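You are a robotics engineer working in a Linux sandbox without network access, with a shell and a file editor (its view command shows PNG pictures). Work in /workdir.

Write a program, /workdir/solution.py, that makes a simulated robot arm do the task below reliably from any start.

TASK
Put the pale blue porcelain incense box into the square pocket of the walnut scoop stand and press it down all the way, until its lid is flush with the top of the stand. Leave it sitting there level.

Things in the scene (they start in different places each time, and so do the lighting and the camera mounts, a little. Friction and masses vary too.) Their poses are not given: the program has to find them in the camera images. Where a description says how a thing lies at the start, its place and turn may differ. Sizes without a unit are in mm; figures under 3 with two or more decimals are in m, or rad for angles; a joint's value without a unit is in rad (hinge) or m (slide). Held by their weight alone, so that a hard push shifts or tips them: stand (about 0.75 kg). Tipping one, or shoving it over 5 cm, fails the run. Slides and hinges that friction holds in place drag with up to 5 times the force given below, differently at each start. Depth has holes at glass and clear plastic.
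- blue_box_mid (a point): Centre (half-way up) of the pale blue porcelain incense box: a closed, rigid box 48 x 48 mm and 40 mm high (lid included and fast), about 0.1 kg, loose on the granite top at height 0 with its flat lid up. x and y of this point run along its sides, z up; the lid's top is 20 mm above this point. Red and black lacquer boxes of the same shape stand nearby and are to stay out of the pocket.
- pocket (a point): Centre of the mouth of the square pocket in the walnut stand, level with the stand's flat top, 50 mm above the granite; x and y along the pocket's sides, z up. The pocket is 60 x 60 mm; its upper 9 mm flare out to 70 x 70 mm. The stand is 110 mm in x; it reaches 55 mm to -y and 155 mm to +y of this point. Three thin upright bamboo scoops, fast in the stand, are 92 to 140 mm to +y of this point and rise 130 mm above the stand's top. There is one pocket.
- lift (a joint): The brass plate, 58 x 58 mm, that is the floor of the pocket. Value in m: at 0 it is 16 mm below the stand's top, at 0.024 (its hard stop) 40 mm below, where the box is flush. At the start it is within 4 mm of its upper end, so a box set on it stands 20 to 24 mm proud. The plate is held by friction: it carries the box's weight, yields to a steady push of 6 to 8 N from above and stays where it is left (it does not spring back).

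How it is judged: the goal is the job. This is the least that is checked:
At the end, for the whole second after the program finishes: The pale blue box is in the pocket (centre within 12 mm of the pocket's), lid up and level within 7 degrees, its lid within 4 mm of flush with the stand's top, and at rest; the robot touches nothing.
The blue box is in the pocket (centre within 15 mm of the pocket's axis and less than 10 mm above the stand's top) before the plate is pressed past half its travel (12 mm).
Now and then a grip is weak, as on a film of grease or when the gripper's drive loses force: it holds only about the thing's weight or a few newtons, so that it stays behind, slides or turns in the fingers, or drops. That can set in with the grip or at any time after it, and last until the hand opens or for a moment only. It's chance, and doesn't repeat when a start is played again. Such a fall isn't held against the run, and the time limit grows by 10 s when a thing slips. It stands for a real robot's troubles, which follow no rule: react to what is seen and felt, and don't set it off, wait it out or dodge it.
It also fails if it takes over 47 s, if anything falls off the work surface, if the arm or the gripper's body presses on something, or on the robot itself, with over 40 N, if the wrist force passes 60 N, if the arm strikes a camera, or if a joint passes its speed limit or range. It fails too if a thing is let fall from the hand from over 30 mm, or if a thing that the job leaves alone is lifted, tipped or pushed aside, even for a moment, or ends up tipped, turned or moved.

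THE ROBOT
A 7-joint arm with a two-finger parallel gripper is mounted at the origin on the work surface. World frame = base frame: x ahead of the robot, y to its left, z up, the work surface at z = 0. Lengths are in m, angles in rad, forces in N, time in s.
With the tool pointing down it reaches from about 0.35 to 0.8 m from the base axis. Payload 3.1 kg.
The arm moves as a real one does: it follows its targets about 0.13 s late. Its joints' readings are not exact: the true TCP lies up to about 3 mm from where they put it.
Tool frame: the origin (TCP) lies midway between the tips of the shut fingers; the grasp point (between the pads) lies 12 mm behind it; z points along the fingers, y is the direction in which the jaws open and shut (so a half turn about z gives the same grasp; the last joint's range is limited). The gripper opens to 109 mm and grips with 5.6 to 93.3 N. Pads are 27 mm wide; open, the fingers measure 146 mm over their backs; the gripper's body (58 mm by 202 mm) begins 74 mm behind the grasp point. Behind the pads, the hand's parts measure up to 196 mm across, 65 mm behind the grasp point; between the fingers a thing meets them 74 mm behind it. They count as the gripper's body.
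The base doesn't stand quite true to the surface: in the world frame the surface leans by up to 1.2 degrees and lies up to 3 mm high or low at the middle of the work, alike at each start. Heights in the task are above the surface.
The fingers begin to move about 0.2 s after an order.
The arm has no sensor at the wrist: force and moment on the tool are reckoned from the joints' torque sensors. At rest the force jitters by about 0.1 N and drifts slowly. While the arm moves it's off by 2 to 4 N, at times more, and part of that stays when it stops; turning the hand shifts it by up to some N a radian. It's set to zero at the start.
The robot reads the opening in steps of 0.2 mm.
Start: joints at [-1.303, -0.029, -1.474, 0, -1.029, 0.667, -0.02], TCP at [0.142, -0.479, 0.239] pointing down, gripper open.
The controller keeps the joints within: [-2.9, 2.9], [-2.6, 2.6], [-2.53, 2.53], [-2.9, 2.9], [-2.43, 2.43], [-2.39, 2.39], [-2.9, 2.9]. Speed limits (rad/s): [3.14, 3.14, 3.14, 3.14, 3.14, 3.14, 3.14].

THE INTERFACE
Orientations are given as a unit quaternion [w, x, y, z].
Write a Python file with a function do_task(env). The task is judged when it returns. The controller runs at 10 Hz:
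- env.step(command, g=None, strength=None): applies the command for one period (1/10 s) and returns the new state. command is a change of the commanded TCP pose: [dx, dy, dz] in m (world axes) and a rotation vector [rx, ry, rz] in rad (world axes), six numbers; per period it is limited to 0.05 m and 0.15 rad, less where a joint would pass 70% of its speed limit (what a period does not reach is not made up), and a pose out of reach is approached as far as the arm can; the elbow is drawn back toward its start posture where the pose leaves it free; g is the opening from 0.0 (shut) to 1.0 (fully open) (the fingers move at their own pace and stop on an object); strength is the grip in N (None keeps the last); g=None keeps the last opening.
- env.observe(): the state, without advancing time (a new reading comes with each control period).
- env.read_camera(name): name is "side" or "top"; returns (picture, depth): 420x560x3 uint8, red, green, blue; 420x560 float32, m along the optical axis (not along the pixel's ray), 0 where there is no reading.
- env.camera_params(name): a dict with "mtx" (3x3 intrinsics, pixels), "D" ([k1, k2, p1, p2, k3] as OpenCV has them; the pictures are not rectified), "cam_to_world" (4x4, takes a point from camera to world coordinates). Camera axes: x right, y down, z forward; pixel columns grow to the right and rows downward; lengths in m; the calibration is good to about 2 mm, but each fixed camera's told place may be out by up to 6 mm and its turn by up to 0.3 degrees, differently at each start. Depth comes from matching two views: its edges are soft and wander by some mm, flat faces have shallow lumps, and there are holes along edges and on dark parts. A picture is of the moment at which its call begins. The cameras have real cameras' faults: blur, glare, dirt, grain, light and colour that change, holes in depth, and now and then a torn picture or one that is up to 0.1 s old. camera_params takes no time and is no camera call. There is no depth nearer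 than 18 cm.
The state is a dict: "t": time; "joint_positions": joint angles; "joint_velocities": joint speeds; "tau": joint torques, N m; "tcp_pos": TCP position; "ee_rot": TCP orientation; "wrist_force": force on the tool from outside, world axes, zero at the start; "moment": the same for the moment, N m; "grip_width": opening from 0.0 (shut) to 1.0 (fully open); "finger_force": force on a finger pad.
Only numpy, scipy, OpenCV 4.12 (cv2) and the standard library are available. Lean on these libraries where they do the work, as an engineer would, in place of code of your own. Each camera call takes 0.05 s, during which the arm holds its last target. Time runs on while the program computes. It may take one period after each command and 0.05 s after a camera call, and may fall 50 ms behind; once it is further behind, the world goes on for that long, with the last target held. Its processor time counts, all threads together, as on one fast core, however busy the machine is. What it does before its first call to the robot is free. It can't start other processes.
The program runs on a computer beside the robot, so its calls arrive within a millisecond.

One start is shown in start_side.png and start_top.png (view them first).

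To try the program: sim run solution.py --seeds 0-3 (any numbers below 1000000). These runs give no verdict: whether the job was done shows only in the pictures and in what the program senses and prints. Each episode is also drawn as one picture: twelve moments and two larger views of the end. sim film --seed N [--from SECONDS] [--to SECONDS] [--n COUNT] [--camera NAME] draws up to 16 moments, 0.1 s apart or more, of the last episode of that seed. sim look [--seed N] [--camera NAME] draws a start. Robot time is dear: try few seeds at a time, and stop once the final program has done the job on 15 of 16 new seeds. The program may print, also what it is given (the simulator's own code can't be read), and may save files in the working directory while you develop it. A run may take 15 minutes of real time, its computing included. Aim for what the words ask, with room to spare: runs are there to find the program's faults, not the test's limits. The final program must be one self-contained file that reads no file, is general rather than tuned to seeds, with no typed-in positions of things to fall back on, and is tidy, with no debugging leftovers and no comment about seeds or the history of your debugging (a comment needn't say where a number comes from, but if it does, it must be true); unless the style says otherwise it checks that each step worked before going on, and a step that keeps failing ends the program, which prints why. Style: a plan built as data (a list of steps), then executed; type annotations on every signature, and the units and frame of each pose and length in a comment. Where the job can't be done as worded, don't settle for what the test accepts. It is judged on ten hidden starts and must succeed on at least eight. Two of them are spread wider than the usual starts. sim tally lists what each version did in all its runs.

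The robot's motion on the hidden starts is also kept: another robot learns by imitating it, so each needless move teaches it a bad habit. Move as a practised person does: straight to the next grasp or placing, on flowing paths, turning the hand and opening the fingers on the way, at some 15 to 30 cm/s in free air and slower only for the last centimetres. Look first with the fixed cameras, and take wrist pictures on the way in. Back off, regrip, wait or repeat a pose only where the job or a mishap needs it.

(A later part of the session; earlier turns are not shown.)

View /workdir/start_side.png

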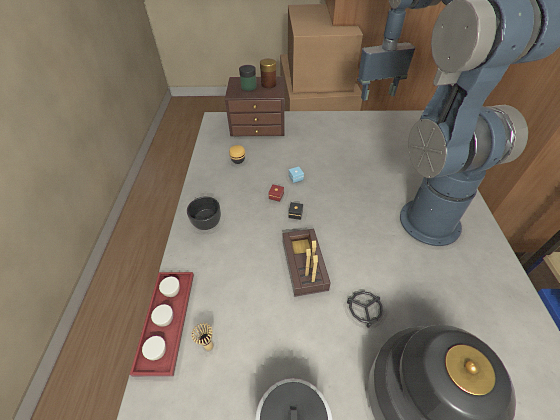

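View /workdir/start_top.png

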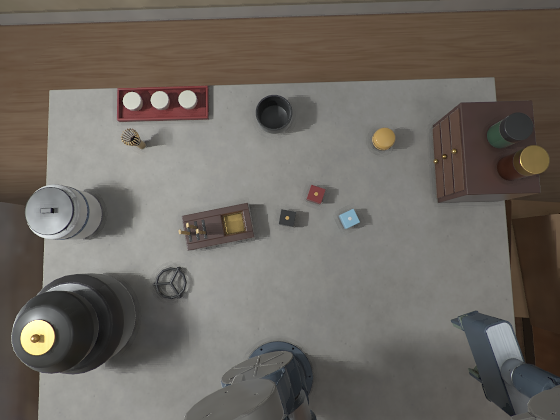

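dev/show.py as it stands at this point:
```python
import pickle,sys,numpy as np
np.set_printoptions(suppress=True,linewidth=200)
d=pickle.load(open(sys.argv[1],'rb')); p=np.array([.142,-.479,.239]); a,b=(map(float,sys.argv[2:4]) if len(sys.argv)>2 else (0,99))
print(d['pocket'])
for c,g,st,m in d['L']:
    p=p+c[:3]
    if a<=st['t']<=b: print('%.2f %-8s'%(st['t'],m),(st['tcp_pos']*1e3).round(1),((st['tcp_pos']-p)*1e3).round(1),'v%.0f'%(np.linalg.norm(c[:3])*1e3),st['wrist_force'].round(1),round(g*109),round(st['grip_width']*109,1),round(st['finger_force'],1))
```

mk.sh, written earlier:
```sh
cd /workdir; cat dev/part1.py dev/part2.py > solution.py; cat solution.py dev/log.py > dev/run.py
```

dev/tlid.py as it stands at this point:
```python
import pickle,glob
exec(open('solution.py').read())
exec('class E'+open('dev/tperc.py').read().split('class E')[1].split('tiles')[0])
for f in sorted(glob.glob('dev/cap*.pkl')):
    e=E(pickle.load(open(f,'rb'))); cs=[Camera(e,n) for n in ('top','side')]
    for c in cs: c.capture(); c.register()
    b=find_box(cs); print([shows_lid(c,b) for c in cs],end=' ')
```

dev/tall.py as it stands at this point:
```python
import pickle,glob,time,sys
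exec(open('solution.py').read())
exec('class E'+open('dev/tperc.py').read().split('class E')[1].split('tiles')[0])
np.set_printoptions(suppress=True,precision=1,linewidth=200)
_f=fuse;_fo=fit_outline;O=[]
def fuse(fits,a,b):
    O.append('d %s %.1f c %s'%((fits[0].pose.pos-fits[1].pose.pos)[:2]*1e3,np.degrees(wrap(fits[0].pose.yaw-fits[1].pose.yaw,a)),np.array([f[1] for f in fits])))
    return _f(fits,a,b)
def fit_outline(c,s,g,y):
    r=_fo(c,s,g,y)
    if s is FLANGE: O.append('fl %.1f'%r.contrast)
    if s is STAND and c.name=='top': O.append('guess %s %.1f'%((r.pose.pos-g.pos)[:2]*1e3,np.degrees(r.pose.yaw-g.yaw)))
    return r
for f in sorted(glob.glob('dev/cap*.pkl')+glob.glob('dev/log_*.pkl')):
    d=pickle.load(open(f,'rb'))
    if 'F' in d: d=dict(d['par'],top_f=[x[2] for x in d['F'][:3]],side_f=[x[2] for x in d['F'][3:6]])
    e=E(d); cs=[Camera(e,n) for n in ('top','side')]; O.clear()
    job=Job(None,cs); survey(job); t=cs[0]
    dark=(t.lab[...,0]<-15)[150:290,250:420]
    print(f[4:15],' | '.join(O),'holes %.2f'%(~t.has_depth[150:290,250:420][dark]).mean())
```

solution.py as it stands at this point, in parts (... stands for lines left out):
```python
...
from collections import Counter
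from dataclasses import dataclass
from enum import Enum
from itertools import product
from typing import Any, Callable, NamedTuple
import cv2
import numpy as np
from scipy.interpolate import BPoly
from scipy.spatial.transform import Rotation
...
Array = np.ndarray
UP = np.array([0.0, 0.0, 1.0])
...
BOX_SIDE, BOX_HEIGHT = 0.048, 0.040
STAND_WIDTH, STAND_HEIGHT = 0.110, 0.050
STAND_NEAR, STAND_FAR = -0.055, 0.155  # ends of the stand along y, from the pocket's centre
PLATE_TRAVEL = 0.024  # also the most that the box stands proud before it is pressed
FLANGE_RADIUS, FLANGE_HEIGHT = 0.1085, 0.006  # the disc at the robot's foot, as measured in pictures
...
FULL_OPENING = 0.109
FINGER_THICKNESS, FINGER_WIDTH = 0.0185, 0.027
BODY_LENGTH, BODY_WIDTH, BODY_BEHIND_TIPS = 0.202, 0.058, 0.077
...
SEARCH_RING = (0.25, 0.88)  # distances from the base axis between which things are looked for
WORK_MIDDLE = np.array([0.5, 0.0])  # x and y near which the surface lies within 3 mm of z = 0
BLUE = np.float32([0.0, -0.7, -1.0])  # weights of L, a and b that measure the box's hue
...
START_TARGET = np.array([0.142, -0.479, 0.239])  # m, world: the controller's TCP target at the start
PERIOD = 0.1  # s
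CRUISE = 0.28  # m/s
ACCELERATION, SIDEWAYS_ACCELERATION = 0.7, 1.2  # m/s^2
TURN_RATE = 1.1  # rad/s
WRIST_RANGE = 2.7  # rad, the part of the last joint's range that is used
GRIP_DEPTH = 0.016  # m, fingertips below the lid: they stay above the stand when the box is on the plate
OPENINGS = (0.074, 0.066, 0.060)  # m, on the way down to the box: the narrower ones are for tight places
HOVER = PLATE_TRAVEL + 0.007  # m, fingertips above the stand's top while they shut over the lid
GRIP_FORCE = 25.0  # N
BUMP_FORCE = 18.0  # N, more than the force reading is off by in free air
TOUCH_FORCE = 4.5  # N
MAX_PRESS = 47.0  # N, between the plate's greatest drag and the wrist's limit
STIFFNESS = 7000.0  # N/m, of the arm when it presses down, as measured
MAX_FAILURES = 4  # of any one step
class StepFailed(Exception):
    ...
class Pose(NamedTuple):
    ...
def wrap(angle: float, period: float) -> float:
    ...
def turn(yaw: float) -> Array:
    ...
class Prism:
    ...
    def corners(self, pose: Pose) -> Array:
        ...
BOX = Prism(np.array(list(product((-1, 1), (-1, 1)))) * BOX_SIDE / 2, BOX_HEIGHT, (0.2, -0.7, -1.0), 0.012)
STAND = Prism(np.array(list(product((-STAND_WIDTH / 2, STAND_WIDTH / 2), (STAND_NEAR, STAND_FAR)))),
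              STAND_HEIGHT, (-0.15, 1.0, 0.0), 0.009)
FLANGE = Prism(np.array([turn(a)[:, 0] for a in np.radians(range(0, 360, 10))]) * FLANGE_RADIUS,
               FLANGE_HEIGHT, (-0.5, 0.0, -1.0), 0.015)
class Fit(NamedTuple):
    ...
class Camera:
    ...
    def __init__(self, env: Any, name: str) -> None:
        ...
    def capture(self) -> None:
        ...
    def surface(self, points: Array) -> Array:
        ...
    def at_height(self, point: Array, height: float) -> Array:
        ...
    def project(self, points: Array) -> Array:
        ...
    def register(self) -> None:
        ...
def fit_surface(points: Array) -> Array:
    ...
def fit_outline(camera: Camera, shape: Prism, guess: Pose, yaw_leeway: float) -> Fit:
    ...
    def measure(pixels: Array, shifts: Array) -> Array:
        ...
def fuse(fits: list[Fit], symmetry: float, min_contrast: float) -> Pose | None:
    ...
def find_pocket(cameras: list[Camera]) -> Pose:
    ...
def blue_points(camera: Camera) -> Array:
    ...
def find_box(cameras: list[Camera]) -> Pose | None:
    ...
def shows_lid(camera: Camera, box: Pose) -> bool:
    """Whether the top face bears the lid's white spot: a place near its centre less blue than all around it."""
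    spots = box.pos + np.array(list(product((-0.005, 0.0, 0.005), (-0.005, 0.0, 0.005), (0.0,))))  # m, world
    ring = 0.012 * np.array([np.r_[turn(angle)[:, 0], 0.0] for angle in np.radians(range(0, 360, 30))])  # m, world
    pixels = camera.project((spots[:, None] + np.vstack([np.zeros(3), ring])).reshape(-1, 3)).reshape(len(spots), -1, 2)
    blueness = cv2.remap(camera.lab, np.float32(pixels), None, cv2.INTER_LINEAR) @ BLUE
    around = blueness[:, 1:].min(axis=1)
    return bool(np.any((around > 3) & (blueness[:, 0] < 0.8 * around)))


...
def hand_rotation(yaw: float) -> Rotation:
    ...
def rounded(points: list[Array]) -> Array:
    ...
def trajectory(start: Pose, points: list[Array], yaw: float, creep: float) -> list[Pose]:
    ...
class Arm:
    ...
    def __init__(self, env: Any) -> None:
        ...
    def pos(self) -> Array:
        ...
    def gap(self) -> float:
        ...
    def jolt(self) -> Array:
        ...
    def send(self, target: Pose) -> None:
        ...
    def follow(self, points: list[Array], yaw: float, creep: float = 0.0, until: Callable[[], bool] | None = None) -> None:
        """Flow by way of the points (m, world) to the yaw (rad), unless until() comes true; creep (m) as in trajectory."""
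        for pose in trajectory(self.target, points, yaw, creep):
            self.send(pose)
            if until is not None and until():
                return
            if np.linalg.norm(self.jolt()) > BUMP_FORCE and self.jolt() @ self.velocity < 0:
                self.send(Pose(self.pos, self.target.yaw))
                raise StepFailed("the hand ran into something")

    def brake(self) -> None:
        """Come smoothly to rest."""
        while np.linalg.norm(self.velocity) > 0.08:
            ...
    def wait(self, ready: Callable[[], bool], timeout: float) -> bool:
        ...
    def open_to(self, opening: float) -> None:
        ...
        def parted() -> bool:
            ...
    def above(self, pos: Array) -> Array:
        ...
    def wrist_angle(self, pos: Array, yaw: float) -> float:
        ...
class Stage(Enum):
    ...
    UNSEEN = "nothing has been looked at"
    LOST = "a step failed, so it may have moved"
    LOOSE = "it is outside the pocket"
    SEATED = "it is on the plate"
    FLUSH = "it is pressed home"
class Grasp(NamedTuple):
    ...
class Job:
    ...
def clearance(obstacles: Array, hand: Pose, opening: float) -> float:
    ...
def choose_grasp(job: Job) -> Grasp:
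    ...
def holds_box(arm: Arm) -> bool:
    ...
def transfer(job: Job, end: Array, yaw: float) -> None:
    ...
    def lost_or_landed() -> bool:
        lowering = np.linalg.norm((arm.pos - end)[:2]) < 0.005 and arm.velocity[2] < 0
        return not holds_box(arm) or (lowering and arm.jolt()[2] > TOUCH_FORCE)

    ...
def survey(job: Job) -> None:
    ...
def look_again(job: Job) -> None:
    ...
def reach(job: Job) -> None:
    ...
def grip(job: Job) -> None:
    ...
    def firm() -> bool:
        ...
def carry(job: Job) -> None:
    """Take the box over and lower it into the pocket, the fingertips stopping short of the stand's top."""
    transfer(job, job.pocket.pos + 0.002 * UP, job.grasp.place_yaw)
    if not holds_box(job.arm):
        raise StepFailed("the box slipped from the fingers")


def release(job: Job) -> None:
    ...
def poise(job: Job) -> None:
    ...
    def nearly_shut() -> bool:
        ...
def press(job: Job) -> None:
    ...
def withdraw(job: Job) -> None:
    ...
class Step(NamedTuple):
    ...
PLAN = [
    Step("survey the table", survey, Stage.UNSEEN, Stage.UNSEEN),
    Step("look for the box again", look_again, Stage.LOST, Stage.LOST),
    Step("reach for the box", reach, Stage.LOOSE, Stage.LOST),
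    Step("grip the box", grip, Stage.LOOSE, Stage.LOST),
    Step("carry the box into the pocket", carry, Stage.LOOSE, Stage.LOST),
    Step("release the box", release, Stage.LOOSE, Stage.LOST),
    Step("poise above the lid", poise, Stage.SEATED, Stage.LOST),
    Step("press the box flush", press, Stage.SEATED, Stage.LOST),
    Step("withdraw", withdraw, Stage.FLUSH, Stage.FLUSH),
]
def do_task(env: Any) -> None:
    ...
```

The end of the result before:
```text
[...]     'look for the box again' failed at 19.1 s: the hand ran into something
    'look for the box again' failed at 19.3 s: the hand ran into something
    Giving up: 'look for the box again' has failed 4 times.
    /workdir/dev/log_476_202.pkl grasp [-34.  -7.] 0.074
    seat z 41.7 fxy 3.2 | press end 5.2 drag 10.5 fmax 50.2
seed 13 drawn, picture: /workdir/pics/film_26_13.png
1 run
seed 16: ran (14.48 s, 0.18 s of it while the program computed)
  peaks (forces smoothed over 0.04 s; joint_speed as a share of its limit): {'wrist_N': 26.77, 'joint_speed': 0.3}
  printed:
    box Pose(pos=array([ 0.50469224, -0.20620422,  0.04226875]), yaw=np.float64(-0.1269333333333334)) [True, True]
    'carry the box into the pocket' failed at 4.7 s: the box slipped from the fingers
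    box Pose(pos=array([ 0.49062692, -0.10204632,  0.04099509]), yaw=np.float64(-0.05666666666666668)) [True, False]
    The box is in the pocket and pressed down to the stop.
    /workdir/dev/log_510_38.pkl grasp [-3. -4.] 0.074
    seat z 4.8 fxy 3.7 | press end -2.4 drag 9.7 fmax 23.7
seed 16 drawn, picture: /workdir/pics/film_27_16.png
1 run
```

```bash
cd /workdir; python dev/show.py dev/log_476_202.pkl 8.3 12.6; python - <<'E'
import pickle,numpy as np,cv2
d=pickle.load(open('dev/log_476_202.pkl','rb')); T=[]
for n,i,(im,dep) in d['F'][6::3]:
    p=d['par'][n]; c=np.linalg.inv(p['cam_to_world'])@np.r_[d['pocket'][0],1]; u,v=(p['mtx']@c[:3]/c[2])[:2].astype(int)
    T.append(cv2.resize(im[v-30:v+30,u-30:u+30,::-1],None,fx=7,fy=7,interpolation=cv2.INTER_CUBIC))
cv2.imwrite('dev/a.png',np.vstack([np.hstack(T[0::2]),np.hstack(T[1::2])]))
E
```

View /workdir/dev/a.png

```text
(array([0.47696862, 0.20250633, 0.04840245]), np.float64(6.166157480484102))
8.38 poise    [348.6 -57.5 178.2] [-15.  -29.6  -0.9] v27 [2.4 0.3 0.8] 0 22.5 0.0
8.48 poise    [360.2 -33.9 178.1] [-15.3 -30.2  -1. ] v27 [2.2 1.6 0.7] 0 4.4 0.0
8.58 poise    [371.9  -9.6 177.9] [-15.5 -30.1  -1.1] v27 [1.7 1.7 0.4] 0 0.5 0.0
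8.68 poise    [383.6  14.7 177.7] [-15.8 -30.1  -1.3] v27 [1.6 0.1 0.5] 0 0.5 0.0
8.78 poise    [395.3  38.9 177.5] [-16.  -30.1  -1.5] v27 [2.5 0.8 1. ] 0 0.5 0.0
8.88 poise    [407.   63.  177.3] [-16.2 -30.2  -1.7] v27 [-0.1  2.2  1. ] 0 0.5 0.0
8.98 poise    [418.6  87.2 177. ] [-16.4 -30.2  -1.4] v27 [2.7 1.7 0.6] 0 0.5 0.0
9.08 poise    [430.6 111.3 176.3] [-16.3 -30.2   0.3] v27 [0.7 2.3 0.6] 0 0.5 0.0
9.18 poise    [442.5 135.4 174.1] [-16.  -29.8   3.4] v27 [1.6 0.7 0.5] 0 0.5 0.0
9.28 poise    [454.3 159.2 169.1] [-14.8 -27.6   9.1] v26 [1.4 0.1 1.4] 0 0.5 0.0
9.38 poise    [465.3 181.3 159.4] [-10.  -18.2  14.8] v21 [2.6 3.2 0.4] 0 0.5 0.0
9.48 poise    [471.  195.8 144.2] [-5.8 -6.8 19.4] v20 [1.8 2.7 1.8] 0 0.5 0.0
9.58 poise    [473.8 201.7 125.7] [-3.  -0.9 20.2] v19 [2.2 2.  1.3] 0 0.5 0.0
9.68 poise    [474.3 201.9 107.3] [-2.6 -0.7 14.9] v13 [3.2 0.9 1.8] 0 0.5 0.0
9.78 poise    [473.6 201.8  93.4] [-3.2 -0.7  9. ] v8 [1.7 1.3 0.8] 0 0.5 0.0
9.88 poise    [475.5 202.2  85.6] [-1.3 -0.4  6.2] v5 [2.5 1.9 1.6] 0 0.5 0.0
9.98 press    [476.7 202.4  80.9] [-0.2 -0.2  4. ] v3 [2.6 1.2 2. ] 0 0.5 0.0
10.08 press    [476.9 202.4  77.8] [ 0.1 -0.2  3.4] v3 [2.2 1.4 1.3] 0 0.5 0.0
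10.18 press    [477.4 202.5  75.4] [ 0.5 -0.1  3.6] v3 [ 2.   1.4 10.2] 0 0.5 5.4
10.28 press    [477.4 202.5  74.4] [ 0.6 -0.   4.7] v2 [-0.3  1.2 11.9] 0 0.5 5.1
10.38 press    [477.4 202.5  71.9] [ 0.6 -0.1  4.2] v2 [-0.1  1.3 11.2] 0 0.5 5.0
10.48 press    [477.4 202.5  69.8] [ 0.6 -0.1  4.2] v2 [-0.5  1.1 11.1] 0 0.5 5.1
10.58 press    [477.4 202.5  67.8] [ 0.6 -0.1  4.2] v2 [-0.2  0.6 11.4] 0 0.5 5.0
10.68 press    [477.4 202.4  65.7] [ 0.6 -0.1  4.2] v2 [-0.   0.4 11. ] 0 0.5 5.0
10.78 press    [477.4 202.4  63.6] [ 0.6 -0.2  4.2] v2 [-0.   0.6 10.5] 0 0.5 5.0
10.88 press    [477.4 202.4  61.5] [ 0.6 -0.2  4.2] v2 [ 0.4  1.  10.5] 0 0.5 5.0
10.98 press    [477.4 202.4  59.4] [ 0.5 -0.2  4.2] v2 [ 0.9  1.2 10.9] 0 0.5 5.1
11.08 press    [477.4 202.4  57.3] [ 0.6 -0.2  4.2] v2 [ 0.3  1.2 10.7] 0 0.5 5.1
11.18 press    [477.4 202.4  55.2] [ 0.6 -0.2  4.2] v2 [-0.3  0.8 10.5] 0 0.5 5.1
11.28 press    [477.7 202.4  53.9] [ 0.8 -0.2  4.9] v2 [-1.2  1.5 15.8] 0 0.5 7.3
11.38 press    [477.9 202.5  53.8] [ 1.1 -0.   6.5] v2 [-4.1  0.1 32.2] 0 0.5 15.9
11.48 press    [478.  202.5  53.7] [ 1.2 -0.   7.4] v1 [-6.6 -0.9 42.4] 0 0.5 21.0
11.58 press    [478.  202.6  53.6] [ 1.2 -0.   7.9] v1 [-8.1 -1.7 49.1] 0 0.5 24.3
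11.68 look_again [478.  202.6  53.6] [ 1.2 -0.   2.5] v5 [-8.5 -1.9 50.7] 74 0.5 25.2
11.78 look_again [477.9 202.5  53.8] [ 1.  -0.1 -9.5] v12 [-2.8  0.2 22.1] 74 0.5 11.1
11.88 look_again [475.4 201.5  57.7] [ -1.4  -1.  -24.7] v19 [ 2.   1.2 -2.9] 74 12.8 0.0
11.98 look_again [477.  201.9  73.6] [ 1.6  0.4 15.9] v25 [-1.5 -0.3  3.1] 74 32.1 0.0
12.08 look_again [485.3 205.   70.8] [9.9 3.5 8.3] v5 [8.1 2.9 1.3] 74 52.0 0.0
12.18 look_again [470.7 199.2  59.2] [-14.5  -5.9 -11.5] v13 [-3.7 -0.3 -2.5] 74 69.7 0.0
12.28 look_again [481.9 203.1  67.4] [-3.3 -1.9 -8.5] v5 [3.1 1.9 1.1] 74 73.6 0.0
12.38 look_again [488.4 205.6  75.9] [  3.2   0.5 -11.5] v12 [2.8 2.9 1. ] 74 74.0 0.0
12.48 look_again [483.5 203.7  83.1] [ -1.7  -1.3 -21.2] v17 [ 0.1  2.2 -1.6] 74 74.0 0.0
12.58 look_again [484.3 204.   98.9] [ -0.9  -1.  -18.2] v13 [ 1.7  1.4 -0.6] 74 74.0 0.0
```

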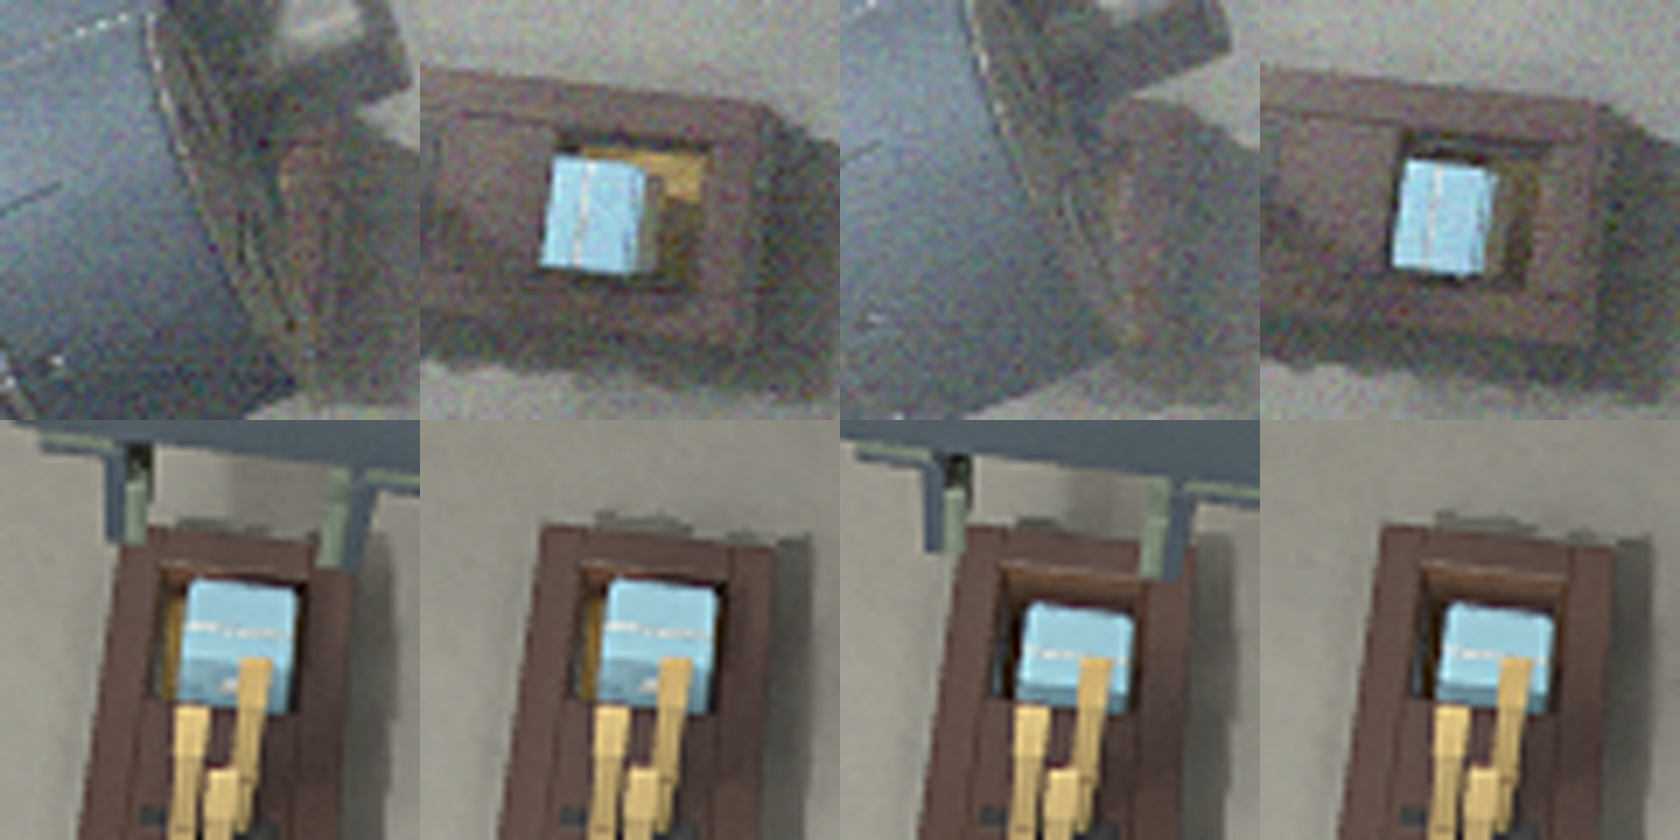

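```bash
cd /workdir; python - <<'E'
s=open('dev/part2.py').read()
s=s.replace("if np.linalg.norm(self.jolt()) > BUMP_FORCE and self.jolt() @ self.velocity < 0:","if -self.forces[-1] @ self.velocity > BUMP_FORCE * np.linalg.norm(self.velocity):")
open('dev/part2.py','w').write(s)
s=open('dev/part1.py').read()
s=s.replace("np.radians(range(0, 360, 30))])  # m, world","np.radians(range(0, 360, 15))])  # m, world").replace("(-0.005, 0.0, 0.005), (-0.005, 0.0, 0.005)","(-0.004, 0.0, 0.004), (-0.004, 0.0, 0.004)").replace("0.8 * around","SPOT * around")
open('dev/part1.py','w').write(s)
E
sh dev/mk.sh; cat > dev/tlid.py <<'E'
import pickle,glob
exec(open('solution.py').read())
exec('class E'+open('dev/tperc.py').read().split('class E')[1].split('tiles')[0])
def ratio(c,b):
    global SPOT
    for SPOT in np.arange(0,1.2,.05):
        if shows_lid(c,b): return round(float(SPOT),2)
for f in sorted(glob.glob('dev/cap*.pkl')):
    e=E(pickle.load(open(f,'rb'))); cs=[Camera(e,n) for n in ('top','side')]
    for c in cs: c.capture(); c.register()
    b=find_box(cs); print([ratio(c,b) for c in cs],end=' ')
for f in sorted(glob.glob('dev/log_*.pkl')):
    d=pickle.load(open(f,'rb')); F=d['F']
    if len(F)==6: continue
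    e=E(dict(d['par'])); cs=[Camera(e,n) for n in ('top','side')]; print('\n',f,end=' ')
    for k in range(0,min(len(F),30),6):
        e.d.update(top_f=[x[2] for x in F[k:k+3]],side_f=[x[2] for x in F[k+3:k+6]])
        for c in cs:
            c.capture()
            if k==0: c.register()
        b=find_box(cs); print(b and [ratio(c,b) for c in cs],end=' ')
E
python dev/tlid.py
```

```text
[0.0, 0.1] [0.1, 0.0] [0.05, 0.0] [0.0, 0.0] [0.2, 0.0] [0.1, 0.2] [0.05, 0.1] [0.2, 0.1] [0.0, 0.3] [0.1, 0.05] 
 dev/log_414_126.pkl [0.15, 0.15] [None, 0.0] 
 dev/log_476_202.pkl [0.2, 0.0] [None, None] [0.95, 1.15] [None, None] [0.95, None] 
 dev/log_503_173.pkl [0.0, 0.1] [1.1, 0.0] 
 dev/log_510_38.pkl [0.05, 0.15] [0.9, 1.05] 
 dev/log_570_214.pkl [0.0, 0.25] [1.05, 0.35] 
 dev/log_591_128.pkl [0.2, 0.0] [1.05, 0.0] 
 dev/log_604_245.pkl [0.1, 0.15] [None, 0.05] 
 dev/log_613_188.pkl [0.0, 0.0] [None, 0.0]
```

```bash
cd /workdir; sim film --seed 16 --from 4.2 --to 5.7 --n 16 --camera side; python - <<'E'
import pickle,numpy as np,cv2
d=pickle.load(open('dev/log_510_38.pkl','rb')); T=[]
for n,i,(im,dep) in d['F'][6::3]:
    p=d['par'][n]; c=np.linalg.inv(p['cam_to_world'])@np.r_[.49,-.1,.04,1]; u,v=(p['mtx']@c[:3]/c[2])[:2].astype(int)
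    T.append(cv2.resize(im[v-30:v+30,u-30:u+30,::-1],None,fx=7,fy=7,interpolation=cv2.INTER_CUBIC))
f=cv2.imread('pics/film_27_16.png')[-450:,600:]
T.append(cv2.resize(f[200:340,220:360],(420,420),interpolation=cv2.INTER_CUBIC))
cv2.imwrite('dev/a.png',np.hstack(T))
E
```

View /workdir/dev/a.png

```text
picture: /workdir/pics/part_2_16.png
```

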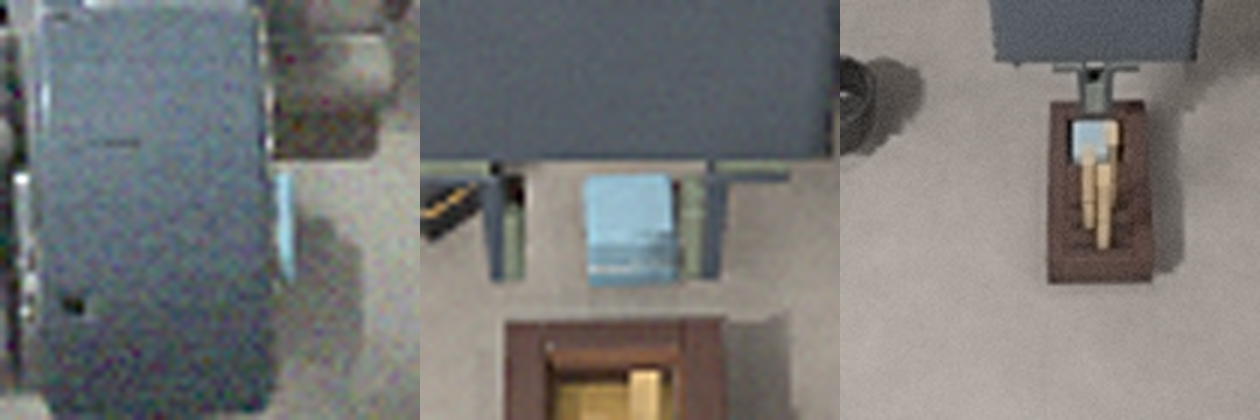

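```bash
cd /workdir; python - <<'E'
s=open('dev/part1.py').read()
s=s.replace("SPOT * around","0.6 * around")
open('dev/part1.py','w').write(s)
s=open('dev/part2.py').read()
s=s.replace('''                raise StepFailed("the hand ran into something")
''','''                raise StepFailed("the hand ran into something")
        if np.linalg.norm(self.pos - self.target.pos) > 0.015:
            self.target = Pose(self.pos, self.target.yaw)  # the controller does not make up what it could not reach
            raise StepFailed("the arm did not reach its goal")
''')
s=s.replace('''        return not holds_box(arm) or (lowering and arm.jolt()[2] > TOUCH_FORCE)
''','''        touch = TOUCH_FORCE if arm.pos[2] - end[2] < 0.02 else 2 * TOUCH_FORCE  # N: the reading is rougher at speed
        return not holds_box(arm) or (lowering and arm.jolt()[2] > touch)
''')
s=s.replace('''        raise StepFailed("the box slipped from the fingers")
''','''        raise StepFailed("the box slipped from the fingers")
    if job.arm.pos[2] - job.pocket.pos[2] > BOX_HEIGHT - GRIP_DEPTH - 0.002:
        raise StepFailed("the box landed on the rim")
''')
open('dev/part2.py','w').write(s)
E
sh dev/mk.sh; awk 'length>120{print FILENAME":"FNR": "length}' solution.py; cat solution.py
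```

```text
solution.py:305: 122
solution.py:370: 123
solution.py:371: 123
solution.py:453: 123
solution.py:515: 124
solution.py:537: 124
"""Put the pale blue incense box into the scoop stand's pocket and press it flush.

Units and frames: lengths in m, angles in rad, forces in N, times in s. Positions are in the
world frame (robot base: x ahead, y left, z up) unless a comment says otherwise. A "height" is
measured from the work surface; a "yaw" is a turn about world z from world x.
"""
from collections import Counter
from dataclasses import dataclass
from enum import Enum
from itertools import product
from typing import Any, Callable, NamedTuple

import cv2
import numpy as np
from scipy.interpolate import BPoly
from scipy.spatial.transform import Rotation

cv2.setNumThreads(1)
Array = np.ndarray
UP = np.array([0.0, 0.0, 1.0])

# Shapes (m, in each thing's own frame).
BOX_SIDE, BOX_HEIGHT = 0.048, 0.040
STAND_WIDTH, STAND_HEIGHT = 0.110, 0.050
STAND_NEAR, STAND_FAR = -0.055, 0.155  # ends of the stand along y, from the pocket's centre
PLATE_TRAVEL = 0.024  # also the most that the box stands proud before it is pressed
FLANGE_RADIUS, FLANGE_HEIGHT = 0.1085, 0.006  # the disc at the robot's foot, as measured in pictures

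# The hand (m, tool frame).
FULL_OPENING = 0.109
FINGER_THICKNESS, FINGER_WIDTH = 0.0185, 0.027
BODY_LENGTH, BODY_WIDTH, BODY_BEHIND_TIPS = 0.202, 0.058, 0.077

# Seeing (m, world).
SEARCH_RING = (0.25, 0.88)  # distances from the base axis between which things are looked for
WORK_MIDDLE = np.array([0.5, 0.0])  # x and y near which the surface lies within 3 mm of z = 0
BLUE = np.float32([0.0, -0.7, -1.0])  # weights of L, a and b that measure the box's hue

# Moving.
START_TARGET = np.array([0.142, -0.479, 0.239])  # m, world: the controller's TCP target at the start
PERIOD = 0.1  # s
CRUISE = 0.28  # m/s
ACCELERATION, SIDEWAYS_ACCELERATION = 0.7, 1.2  # m/s^2
TURN_RATE = 1.1  # rad/s
WRIST_RANGE = 2.7  # rad, the part of the last joint's range that is used
GRIP_DEPTH = 0.016  # m, fingertips below the lid: they stay above the stand when the box is on the plate
OPENINGS = (0.074, 0.066, 0.060)  # m, on the way down to the box: the narrower ones are for tight places
HOVER = PLATE_TRAVEL + 0.007  # m, fingertips above the stand's top while they shut over the lid
GRIP_FORCE = 25.0  # N
BUMP_FORCE = 18.0  # N, more than the force reading is off by in free air
TOUCH_FORCE = 4.5  # N
MAX_PRESS = 47.0  # N, between the plate's greatest drag and the wrist's limit
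STIFFNESS = 7000.0  # N/m, of the arm when it presses down, as measured
MAX_FAILURES = 4  # of any one step


class StepFailed(Exception):
    """A step's check did not pass; the message says why."""


class Pose(NamedTuple):
    """An upright thing, or the downward-pointing hand."""

    pos: Array  # m, world: centre of the top face, centre of the pocket's mouth, or the TCP
    yaw: float  # rad, world: the thing's x axis, or the line along which the jaws move


def wrap(angle: float, period: float) -> float:
    """The angle (rad) brought within half a period (rad) of zero."""
    return (angle + period / 2) % period - period / 2


def turn(yaw: float) -> Array:
    """2x2 rotation from a frame at this yaw (rad) to the world."""
    return np.array([[np.cos(yaw), -np.sin(yaw)], [np.sin(yaw), np.cos(yaw)]])


# ---------------------------------------------------------------------------------- seeing


@dataclass(frozen=True)
class Prism:
    """An upright convex shape whose outline is fitted to pictures."""

    footprint: Array  # m, own frame: x and y of its corners
    height: float  # m, from its top face down
    tint: tuple[float, float, float]  # weights of L, a and b under which it outshines the granite
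    leeway: float  # m, how far from a first guess it is looked for

    def corners(self, pose: Pose) -> Array:
        """The top corners, then the bottom ones (m, world)."""
        top = self.footprint @ turn(pose.yaw).T
        return pose.pos + np.c_[np.vstack([top, top]), np.repeat([0.0, -self.height], len(top))]


BOX = Prism(np.array(list(product((-1, 1), (-1, 1)))) * BOX_SIDE / 2, BOX_HEIGHT, (0.2, -0.7, -1.0), 0.012)
STAND = Prism(np.array(list(product((-STAND_WIDTH / 2, STAND_WIDTH / 2), (STAND_NEAR, STAND_FAR)))),
              STAND_HEIGHT, (-0.15, 1.0, 0.0), 0.009)
FLANGE = Prism(np.array([turn(a)[:, 0] for a in np.radians(range(0, 360, 10))]) * FLANGE_RADIUS,
               FLANGE_HEIGHT, (-0.5, 0.0, -1.0), 0.015)


class Fit(NamedTuple):
    """A shape as found in one picture."""

    pose: Pose
    contrast: float  # Lab units, mean step across the visible outline
    seen: float  # share of the outline that nothing hides


class Camera:
    """A fixed camera with its latest picture and point cloud."""

    def __init__(self, env: Any, name: str) -> None:
        params = env.camera_params(name)
        self.env, self.name = env, name
        self.mtx, self.distortion = np.array(params["mtx"]), np.array(params["D"])
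        self.rot = np.array(params["cam_to_world"])[:3, :3]  # camera axes to world axes
        self.origin = np.array(params["cam_to_world"])[:3, 3]  # m, world
        self.rays: Array | None = None  # per pixel, world axes, m per m of depth
        self.plane: Array | None = None  # work surface: world z (m) = plane . (x, y, 1)

    def capture(self) -> None:
        """Take three pictures; their median has less grain and outvotes a torn one."""
        shots = [self.env.read_camera(self.name) for _ in range(3)]
        picture, depth = (np.clip(c, np.minimum(a, b), np.maximum(a, b)) for a, b, c in zip(*shots))
        depth = cv2.medianBlur(depth, 3)
        if self.rays is None:
            flat, _ = cv2.initInverseRectificationMap(self.mtx, self.distortion, None, np.eye(3),
                                                      depth.shape[::-1], cv2.CV_32FC2)
            self.rays = cv2.transform(flat, self.rot)
        self.points = self.rays * depth[..., None] + np.float32(self.origin)  # m, world
        x, y = self.points[..., 0], self.points[..., 1]
        radius = np.sqrt(x * x + y * y)
        self.has_depth = depth > 0
        self.in_reach = self.has_depth & (x > 0) & (radius > SEARCH_RING[0]) & (radius < SEARCH_RING[1])
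        if self.plane is None:
            self.plane = fit_surface(self.points[::3, ::3][self.in_reach[::3, ::3]])
        self.heights = self.points[..., 2] - self.surface(self.points)  # m
        self.lab = cv2.cvtColor(picture, cv2.COLOR_RGB2Lab) * np.float32([100 / 255, 1, 1])
        granite = self.in_reach & (np.abs(self.heights) < 0.006)
        self.lab -= np.median(self.lab[::4, ::4][granite[::4, ::4]], axis=0)

    def surface(self, points: Array) -> Array:
        """World z (m) of the work surface under the points (m, world)."""
        return points[..., 0] * self.plane[0] + points[..., 1] * self.plane[1] + self.plane[2]

    def at_height(self, point: Array, height: float) -> Array:
        """The point (m, world) moved up or down to this height (m)."""
        return np.array([point[0], point[1], self.surface(point) + height])

    def project(self, points: Array) -> Array:
        """Pixel (column, row) of each point (m, world)."""
        local = (points - self.origin) @ self.rot
        return cv2.projectPoints(local, np.zeros(3), np.zeros(3), self.mtx, self.distortion)[0][:, 0]

    def register(self) -> None:
        """Correct the depth's scale by the work surface, and the camera's told place by the robot's foot."""
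        stretch = self.origin[2] / (self.origin[2] - self.surface(WORK_MIDDLE))
        self.rays *= stretch
        self.points += np.float32(stretch - 1) * (self.points - np.float32(self.origin))
        self.plane[2] -= (stretch - 1) * (self.origin[2] - self.surface(self.origin))
        foot = fit_outline(self, FLANGE, Pose(self.at_height(np.zeros(2), FLANGE_HEIGHT), 0.0), 0.0)
        if foot.contrast > 2.0 and foot.seen > 0.3:
            error = np.r_[foot.pose.pos[:2], 0.0]  # m, world: the foot is centred on the origin
            self.origin -= error
            self.points -= error
            self.plane[2] += self.plane[:2] @ error[:2]


def fit_surface(points: Array) -> Array:
    """Plane z = a x + b y + c through those of the points (m, world) that lie on the work surface."""
    plane = np.zeros(3)
    design = np.c_[points[:, :2], np.ones(len(points))]
    for band in (0.03, 0.012, 0.006, 0.006):  # m
        near = np.abs(points[:, 2] - design @ plane) < band
        plane = np.linalg.lstsq(design[near], points[near, 2], rcond=None)[0]
    return plane


def fit_outline(camera: Camera, shape: Prism, guess: Pose, yaw_leeway: float) -> Fit:
    """Slide the shape, and turn it by up to yaw_leeway (rad), until it lies on its colour edges."""
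    image = cv2.GaussianBlur(cv2.transform(camera.lab, np.float32([shape.tint])), (0, 0), 0.7)
    in_view = np.float32((camera.points[..., 2] < guess.pos[2] + 0.02) | ~camera.has_depth)
    count = len(shape.footprint)
    along = np.linspace(0.08, 0.92, 72 // count)[:, None, None]
    nudged = camera.project(guess.pos + np.array([[0, 0, 0], [0.001, 0, 0], [0, 0.001, 0]]))
    pixels_per_metre = (nudged[1:] - nudged[0]) / 0.001

    def measure(pixels: Array, shifts: Array) -> Array:
        """Step across the hull of the pixels, and its share in view, for each shift (m, world x and y)."""
        hull = pixels[cv2.convexHull(np.float32(pixels), returnPoints=False)[:, 0]]
        edges = np.roll(hull, -1, axis=0) - hull
        lengths = np.linalg.norm(edges, axis=1)
        inward = np.tile(edges[:, ::-1] * [-0.8, 0.8] / lengths[:, None], (len(along), 1))
        spots = (hull + along * edges).reshape(1, -1, 2) + (shifts @ pixels_per_metre)[:, None]
        visible, inside, outside = (cv2.remap(source, np.float32(spots + step), None, cv2.INTER_LINEAR)
                                    for source, step in ((in_view, 0), (image, inward), (image, -inward)))
        weights = visible * np.tile(lengths, len(along)) / (lengths.sum() * len(along))
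        return np.c_[np.sum(weights * (inside - outside), axis=1), weights.sum(axis=1)]

    pose = guess
    for scale in (1.0, 0.25, 0.06):  # coarse to fine
        shifts = np.array(list(product(np.linspace(-1, 1, 9), repeat=2))) * shape.leeway * scale
        yaws = np.unique(pose.yaw + np.linspace(-1, 1, 7) * yaw_leeway * scale)
        outlines = [camera.project(shape.corners(Pose(pose.pos, yaw))) for yaw in yaws]
        scores = np.array([0.7 * measure(whole, shifts) + 0.3 * measure(whole[:count], shifts) for whole in outlines])
        i, j = np.unravel_index(scores[..., 0].argmax(), scores.shape[:2])
        pose = Pose(pose.pos + np.r_[shifts[j], 0.0], yaws[i])
    step, seen = scores[i, j]
    return Fit(pose, step / max(seen, 1e-3), seen)


def fuse(fits: list[Fit], symmetry: float, min_contrast: float) -> Pose | None:
    """Mean pose of the sound fits that agree with the clearest; yaws count modulo symmetry (rad)."""
    sound = [fit for fit in fits if fit.seen > 0.8 and fit.contrast > min_contrast]
    if not sound:
        return None
    best = max(sound, key=lambda fit: fit.contrast).pose
    poses = [fit.pose for fit in sound if np.linalg.norm(fit.pose.pos[:2] - best.pos[:2]) < 0.013]
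    return Pose(np.mean([pose.pos for pose in poses], axis=0),
                best.yaw + np.mean([wrap(pose.yaw - best.yaw, symmetry) for pose in poses]))


def find_pocket(cameras: list[Camera]) -> Pose:
    """The pocket: the stand is picked out by its size in depth from above, then fitted in colour."""
    top = cameras[0]
    raised = np.uint8(top.in_reach & (top.heights > STAND_HEIGHT / 2) | ~top.has_depth)
    bulky = cv2.morphologyEx(raised, cv2.MORPH_OPEN, cv2.getStructuringElement(cv2.MORPH_ELLIPSE, (19, 19)))
    _, labels, stats, _ = cv2.connectedComponentsWithStats(bulky)
    best_misfit, guess = 0.06, None  # m
    for label in np.flatnonzero(stats[1:, cv2.CC_STAT_AREA] > 500) + 1:
        patch = (labels == label) & top.has_depth
        xy, heights = top.points[patch][:, :2], top.heights[patch]
        deck = np.abs(heights - STAND_HEIGHT) < 0.012
        if deck.sum() < 500:
            continue
        centre, size, degrees = cv2.minAreaRect(xy[deck])
        misfit = np.abs(np.sort(size) - [STAND_WIDTH, STAND_FAR - STAND_NEAR]).sum()
        if misfit > best_misfit:
            continue
        yaw = np.radians(degrees) + (np.pi / 2 if size[0] > size[1] else 0.0)
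        local = (xy - centre) @ turn(yaw)  # m, along the stand's sides
        middle = np.abs(local[:, 0]) < 0.025
        if heights[middle & (local[:, 1] < 0)].mean() > heights[middle & (local[:, 1] > 0)].mean():
            yaw += np.pi  # the scoops rise from the +y end, the pocket is sunk into the other
        across, lengthwise = np.percentile(xy[deck] @ turn(yaw), [1, 99], axis=0).T
        best_misfit, guess = misfit, Pose(turn(yaw) @ [across.mean(), lengthwise[0] - 0.003 - STAND_NEAR], yaw)
    if guess is None:
        raise StepFailed("nothing of the stand's size is in view")
    pocket = fuse([fit_outline(camera, STAND, Pose(camera.at_height(guess.pos, STAND_HEIGHT), guess.yaw), 0.1)
                   for camera in cameras], 2 * np.pi, 2.0)
    if pocket is None:
        raise StepFailed("the stand's outline is not clear in either picture")
    return pocket


def blue_points(camera: Camera) -> Array:
    """Raised pale blue points, as rows of world x, world y, height (m) and blueness (Lab units)."""
    blueness = camera.lab @ BLUE
    chosen = camera.in_reach & (np.abs(camera.heights - 0.06) < 0.045) & (blueness > 3) & (camera.lab[..., 0] > -12)
    return np.c_[camera.points[chosen][:, :2], camera.heights[chosen], blueness[chosen]]


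def find_box(cameras: list[Camera]) -> Pose | None:
    """The box's lid: first where pale blue lies thickest in plan view, then fitted in colour."""
    points = np.vstack([blue_points(camera) for camera in cameras])
    edges = np.arange(-SEARCH_RING[1], SEARCH_RING[1], BOX_SIDE / 8)  # m, world x and y
    grid = np.histogram2d(points[:, 0], points[:, 1], [edges, edges], weights=points[:, 3])[0]
    _, peak, _, cell = cv2.minMaxLoc(cv2.boxFilter(grid, -1, (9, 9), normalize=False))
    if peak < 400:
        return None
    near = points[np.linalg.norm(points[:, :2] - edges[list(cell[::-1])], axis=1) < BOX_SIDE]
    height = np.percentile(near[:, 2], 70)
    centre = near[near[:, 2] > height - 0.008, :2].mean(axis=0)
    if height < BOX_HEIGHT + 0.012:
        height = BOX_HEIGHT
    return fuse([fit_outline(camera, BOX, Pose(camera.at_height(centre, height), 0.0), 0.68) for camera in cameras],
                np.pi / 2, 4.0)


def shows_lid(camera: Camera, box: Pose) -> bool:
    """Whether the top face bears the lid's white spot: a place near its centre less blue than all around it."""
    spots = box.pos + np.array(list(product((-0.004, 0.0, 0.004), (-0.004, 0.0, 0.004), (0.0,))))  # m, world
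    ring = 0.012 * np.array([np.r_[turn(angle)[:, 0], 0.0] for angle in np.radians(range(0, 360, 15))])  # m, world
< truncated lines 292-340 >
...Pose(sample[:3], sample[3]) for sample in samples]


class Arm:
    """The arm and hand, driven by absolute targets."""

    def __init__(self, env: Any) -> None:
        self.env, self.state = env, env.observe()
        jaws = Rotation.from_quat(self.state["ee_rot"], scalar_first=True).apply([0, 1, 0])
        self.target = Pose(START_TARGET, np.arctan2(jaws[1], jaws[0]))
        self.velocity = np.zeros(3)  # m/s, world: of the target
        self.opening = FULL_OPENING  # m, as ordered
        self.forces = [np.array(self.state["wrist_force"])]  # N, world: one per period

    @property
    def pos(self) -> Array:
        """The TCP as read (m, world)."""
        return np.array(self.state["tcp_pos"])

    @property
    def gap(self) -> float:
        """The opening as read (m)."""
        return self.state["grip_width"] * FULL_OPENING

    def jolt(self) -> Array:
        """The force on the tool less its recent level (N, world), which takes out the reading's drift."""
        return self.forces[-1] - np.median(self.forces[-8:], axis=0)

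    def send(self, target: Pose) -> None:
        """Go toward the target for one period."""
        shift = target.pos - self.target.pos
        self.state = self.env.step(np.r_[shift, 0.0, 0.0, target.yaw - self.target.yaw],
                                   g=self.opening / FULL_OPENING, strength=GRIP_FORCE)
        self.target, self.velocity = target, shift / PERIOD
        self.forces.append(np.array(self.state["wrist_force"]))

    def follow(self, points: list[Array], yaw: float, creep: float = 0.0, until: Callable[[], bool] | None = None) -> None:
        """Flow by way of the points (m, world) to the yaw (rad), unless until() comes true; creep (m) as in trajectory."""
        for pose in trajectory(self.target, points, yaw, creep):
            self.send(pose)
            if until is not None and until():
                return
            if -self.forces[-1] @ self.velocity > BUMP_FORCE * np.linalg.norm(self.velocity):
                self.send(Pose(self.pos, self.target.yaw))
                raise StepFailed("the hand ran into something")
        if np.linalg.norm(self.pos - self.target.pos) > 0.015:
            self.target = Pose(self.pos, self.target.yaw)  # the controller does not make up what it could not reach
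            raise StepFailed("the arm did not reach its goal")

    def brake(self) -> None:
        """Come smoothly to rest."""
        while np.linalg.norm(self.velocity) > 0.08:
            self.send(Pose(self.target.pos + 0.5 * PERIOD * self.velocity, self.target.yaw))

    def wait(self, ready: Callable[[], bool], timeout: float) -> bool:
        """Hold the target until ready(), for at most timeout (s); returns whether it came true."""
        for _ in range(round(timeout / PERIOD)):
            if ready():
                return True
            self.send(self.target)
        return ready()

    def open_to(self, opening: float) -> None:
        """Open the fingers to this width (m) where the hand is."""
        def parted() -> bool:
            return self.gap > opening - 0.006

        self.opening = opening
        if not self.wait(parted, 1.5):
            raise StepFailed("the fingers did not open")

    def above(self, pos: Array) -> Array:
        """The point (m, world) from which to come down on this one; no higher than the hand, if it is high enough."""
        return pos + np.clip(self.target.pos[2] - pos[2], 0.05, 0.10) * UP

    def wrist_angle(self, pos: Array, yaw: float) -> float:
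        """The last joint's angle (rad) that a hand at this place (m, world) and yaw (rad) would need."""
        swing = np.arctan2(pos[1], pos[0]) - np.arctan2(self.target.pos[1], self.target.pos[0])
        return self.state["joint_positions"][6] + swing - (yaw - self.target.yaw)


# ---------------------------------------------------------------------------------- the job


class Stage(Enum):
    """What is known of the box."""

    UNSEEN = "nothing has been looked at"
    LOST = "a step failed, so it may have moved"
    LOOSE = "it is outside the pocket"
    SEATED = "it is on the plate"
    FLUSH = "it is pressed home"


class Grasp(NamedTuple):
    """How the box is to be taken and set down."""

    pick_yaw: float  # rad, world
    place_yaw: float  # rad, world
    opening: float  # m


@dataclass
class Job:
    """What the steps share."""

    arm: Arm
    cameras: list[Camera]  # top, side
    stage: Stage = Stage.UNSEEN
    pocket: Pose | None = None
    box: Pose | None = None
    obstacles: Array | None = None  # m, world: points on everything but the box
    grasp: Grasp | None = None


def clearance(obstacles: Array, hand: Pose, opening: float) -> float:
    """Least level distance (m) from the obstacles (m, world) to a hand with this opening (m)."""
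    local = np.abs((obstacles[:, :2] - hand.pos[:2]) @ turn(hand.yaw))  # m, along and across the jaws
    parts = ((0.0, opening + 2 * FINGER_THICKNESS, FINGER_WIDTH), (BODY_BEHIND_TIPS, BODY_LENGTH, BODY_WIDTH))
    return min(np.linalg.norm(np.maximum(local[obstacles[:, 2] > hand.pos[2] + rise - 0.005] - [length / 2, width / 2], 0),
                              axis=1).min(initial=1.0) for rise, length, width in parts)


def choose_grasp(job: Job) -> Grasp:
    """The grasp with room for the fingers that needs least turning.

    At the pocket the jaws lie across the stand, which keeps the hand's long body off the scoops.
    """
    arm, tips = job.arm, job.box.pos - GRIP_DEPTH * UP
    near = job.obstacles[np.linalg.norm(job.obstacles[:, :2] - tips[:2], axis=1) < 0.15]
    options = []
    for quarters, opening in product(range(-2, 3), OPENINGS):
        pick = arm.target.yaw + wrap(job.box.yaw - arm.target.yaw, np.pi / 2) + quarters * np.pi / 2
        room = clearance(near, Pose(tips, pick), opening)
        for halves in (-1, 0, 1):
            place = pick + wrap(job.pocket.yaw - pick, np.pi) + halves * np.pi
            wrist = max(abs(arm.wrist_angle(tips, pick)), abs(arm.wrist_angle(job.pocket.pos, place)))
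            if room > 0.001 and wrist < WRIST_RANGE:
                cost = 0.5 * abs(pick - arm.target.yaw) + abs(place - pick) + 300 * max(0.012 - room, 0) - 80 * opening
                options.append((cost, Grasp(pick, place, opening)))
    if not options:
        raise StepFailed("there is no room for the hand at the box")
    return min(options)[1]


def holds_box(arm: Arm) -> bool:
    """Whether the fingers are closing, yet stand as far apart as the box is wide."""
    return arm.opening == 0 and abs(arm.gap - BOX_SIDE) < 0.004


def transfer(job: Job, end: Array, yaw: float) -> None:
    """Lift the box over whatever is in between and lower the TCP toward end (m, world) at the yaw (rad).

    The move stops when the box lands or slips away.
    """
    arm, start = job.arm, job.arm.target.pos
    line, offsets = (end - start)[:2], job.obstacles[:, :2] - start[:2]  # m, world x and y
    share = np.clip(offsets @ line / (line @ line + 1e-9), 0, 1)
    passed = job.obstacles[np.linalg.norm(offsets - share[:, None] * line, axis=1) < 0.055]
    level = max(passed[:, 2].max(initial=end[2]) + 0.025 + BOX_HEIGHT - GRIP_DEPTH, start[2] + 0.03)  # m, world z

    def lost_or_landed() -> bool:
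        lowering = np.linalg.norm((arm.pos - end)[:2]) < 0.005 and arm.velocity[2] < 0
        touch = TOUCH_FORCE if arm.pos[2] - end[2] < 0.02 else 2 * TOUCH_FORCE  # N: the reading is rougher at speed
        return not holds_box(arm) or (lowering and arm.jolt()[2] > touch)

    arm.follow([np.r_[start[:2], level], np.r_[end[:2], level], end], yaw, 0.008, lost_or_landed)
    if not holds_box(arm):
        arm.brake()


def survey(job: Job) -> None:
    """Find the pocket, the box and what stands about, before the arm moves."""
    for camera in job.cameras:
        camera.capture()
        camera.register()
    job.pocket, job.box = find_pocket(job.cameras), find_box(job.cameras)
    if job.box is None:
        raise StepFailed("the pale blue box is not in view")
    top = job.cameras[0]
    raised = top.points[top.in_reach & (top.heights > 0.02) & (top.heights < 0.2)]
    job.obstacles = raised[np.abs((raised[:, :2] - job.box.pos[:2]) @ turn(job.box.yaw)).max(axis=1) > BOX_SIDE / 2 + 0.012]
    job.stage = Stage.LOOSE


def look_again(job: Job) -> None:
    """After a mishap: free the hand, rise, and back out of the cameras' way only as far as it takes to see the box."""
    arm = job.arm
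    if holds_box(arm) and job.box is not None:
        transfer(job, job.box.pos - GRIP_DEPTH * UP, job.grasp.pick_yaw)
    if arm.gap > BOX_HEIGHT / 2 and arm.state["finger_force"] > 1.0:
        arm.open_to(min(arm.gap + 0.016, FULL_OPENING))
    arm.opening = max(arm.opening, OPENINGS[0])
    raised = np.r_[arm.target.pos[:2], max(arm.target.pos[2], 0.13)]  # m, world
    for lookout in (raised, raised + 0.45 * (START_TARGET - raised), START_TARGET):
        arm.follow([lookout], arm.target.yaw)
        for camera in job.cameras:
            camera.capture()
        job.box = find_box(job.cameras)
        if job.box is not None and any(shows_lid(camera, job.box) for camera in job.cameras):
            break
    else:
        raise StepFailed("the pale blue box is not in view" if job.box is None else "the box does not lie lid up")
    job.pocket = fuse([fit_outline(camera, STAND, job.pocket, 0.1) for camera in job.cameras], 2 * np.pi, 2.0) or job.pocket
    offset = job.box.pos - job.pocket.pos  # m, world
    job.stage = Stage.SEATED if np.linalg.norm(offset[:2]) < 0.012 and offset[2] < PLATE_TRAVEL + 0.004 else Stage.LOOSE


def reach(job: Job) -> None:
    """Bring the open fingers down on either side of the box."""
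    arm, tips = job.arm, job.box.pos - GRIP_DEPTH * UP
    job.grasp = choose_grasp(job)
    arm.opening = job.grasp.opening
    arm.follow([arm.above(tips), tips], job.grasp.pick_yaw)


def grip(job: Job) -> None:
    """Close on the box; a grip that feels weak is taken once more."""
    arm = job.arm

    def firm() -> bool:
        return arm.state["finger_force"] > GRIP_FORCE / 2

    for last_try in (False, True):
        arm.opening = 0.0
        if arm.wait(firm, 0.8) or last_try or not holds_box(arm):
            break
        arm.open_to(job.grasp.opening)
    if not holds_box(arm):
        raise StepFailed(f"the fingers closed to {arm.gap * 1000:.0f} mm, which is not the box's width")


def carry(job: Job) -> None:
    """Take the box over and lower it into the pocket, the fingertips stopping short of the stand's top."""
    transfer(job, job.pocket.pos + 0.002 * UP, job.grasp.place_yaw)
    if not holds_box(job.arm):
        raise StepFailed("the box slipped from the fingers")
    if job.arm.pos[2] - job.pocket.pos[2] > BOX_HEIGHT - GRIP_DEPTH - 0.002:
        raise StepFailed("the box landed on the rim")


def release(job: Job) -> None:
    """Let go of the box and draw the fingertips up past its lid."""
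    arm = job.arm
    arm.open_to(BOX_SIDE + 0.016)
    arm.follow([np.r_[arm.target.pos[:2], job.pocket.pos[2] + HOVER]], arm.target.yaw)
    job.stage = Stage.SEATED


def poise(job: Job) -> None:
    """Shut the fingers just above the lid."""
    arm = job.arm

    def nearly_shut() -> bool:
        return arm.gap < 0.02

    hover = job.pocket.pos + HOVER * UP  # m, world
    arm.opening = 0.0
    if np.linalg.norm(arm.target.pos - hover) > 0.003:
        arm.follow([arm.above(hover), hover], job.grasp.place_yaw)
    if not arm.wait(nearly_shut, 1.0):
        raise StepFailed("the box stands too high: the fingers closed on it")


def press(job: Job) -> None:
    """Push the lid down until the force rises above the plate's drag, which marks the hard stop."""
    arm = job.arm
    unloaded = np.median(arm.forces[-3:], axis=0)[2]  # N
    drag = []  # N, felt while the fingertips advance
    while True:
        force = arm.forces[-1][2] - unloaded  # N
        proud = arm.pos[2] - job.pocket.pos[2]  # m, fingertips above the stand's top
        if force > 2 * TOUCH_FORCE and proud > PLATE_TRAVEL + 0.005:
            raise StepFailed("the box is not down on the plate")
        if proud < -0.01:
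            raise StepFailed("the pocket is empty")
        if force > MAX_PRESS or (proud < 0.004 and force > np.median(drag[-5:] or [MAX_PRESS]) + 9):
            break
        # The arm lags, so the stride shrinks as the stop nears and as the force nears its limit.
        headroom = (MAX_PRESS + 6 - force) / STIFFNESS  # m
        stride = np.clip(min(headroom / 3, 0.3 * proud), 0.001 if force < 20 else 0.0004, 0.003)  # m
        before = arm.pos[2]  # m, world z
        arm.send(Pose(arm.target.pos - stride * UP, arm.target.yaw))
        if before - arm.pos[2] > stride / 2:
            drag.append(force)
    if proud > 0.004:
        raise StepFailed(f"the lid stopped {proud * 1000:.0f} mm above the stand's top")
    job.stage = Stage.FLUSH


def withdraw(job: Job) -> None:
    """Lift the hand clear."""
    arm = job.arm
    arm.follow([np.r_[arm.target.pos[:2], job.pocket.pos[2] + 0.06]], arm.target.yaw)
    if arm.pos[2] < job.pocket.pos[2] + 0.03:
        raise StepFailed("the hand did not come clear")


class Step(NamedTuple):
    """One entry of the plan."""

    name: str
    action: Callable[[Job], None]  # raises StepFailed if its check does not pass
    stage: Stage  # it is done only at this stage
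    on_failure: Stage  # the stage from which the plan is taken up again


PLAN = [
    Step("survey the table", survey, Stage.UNSEEN, Stage.UNSEEN),
    Step("look for the box again", look_again, Stage.LOST, Stage.LOST),
    Step("reach for the box", reach, Stage.LOOSE, Stage.LOST),
    Step("grip the box", grip, Stage.LOOSE, Stage.LOST),
    Step("carry the box into the pocket", carry, Stage.LOOSE, Stage.LOST),
    Step("release the box", release, Stage.LOOSE, Stage.LOST),
    Step("poise above the lid", poise, Stage.SEATED, Stage.LOST),
    Step("press the box flush", press, Stage.SEATED, Stage.LOST),
    Step("withdraw", withdraw, Stage.FLUSH, Stage.FLUSH),
]


def do_task(env: Any) -> None:
    """Execute the plan, taking it up again after a failed step until one has failed too often."""
    job = Job(Arm(env), [Camera(env, "top"), Camera(env, "side")])
    failures: Counter[str] = Counter()
    while True:
        try:
            for step in PLAN:
                if step.stage is job.stage:
                    step.action(job)
        except StepFailed as reason:
            failures[step.name] += 1
            print(f"'{step.name}' failed at {job.arm.state['t']:.1f} s: {reason}")
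            if failures[step.name] == MAX_FAILURES:
                print(f"Giving up: '{step.name}' has failed {MAX_FAILURES} times.")
                return
            job.stage = step.on_failure
        else:
            print("The box is in the pocket and pressed down to the stop.")
            return
```

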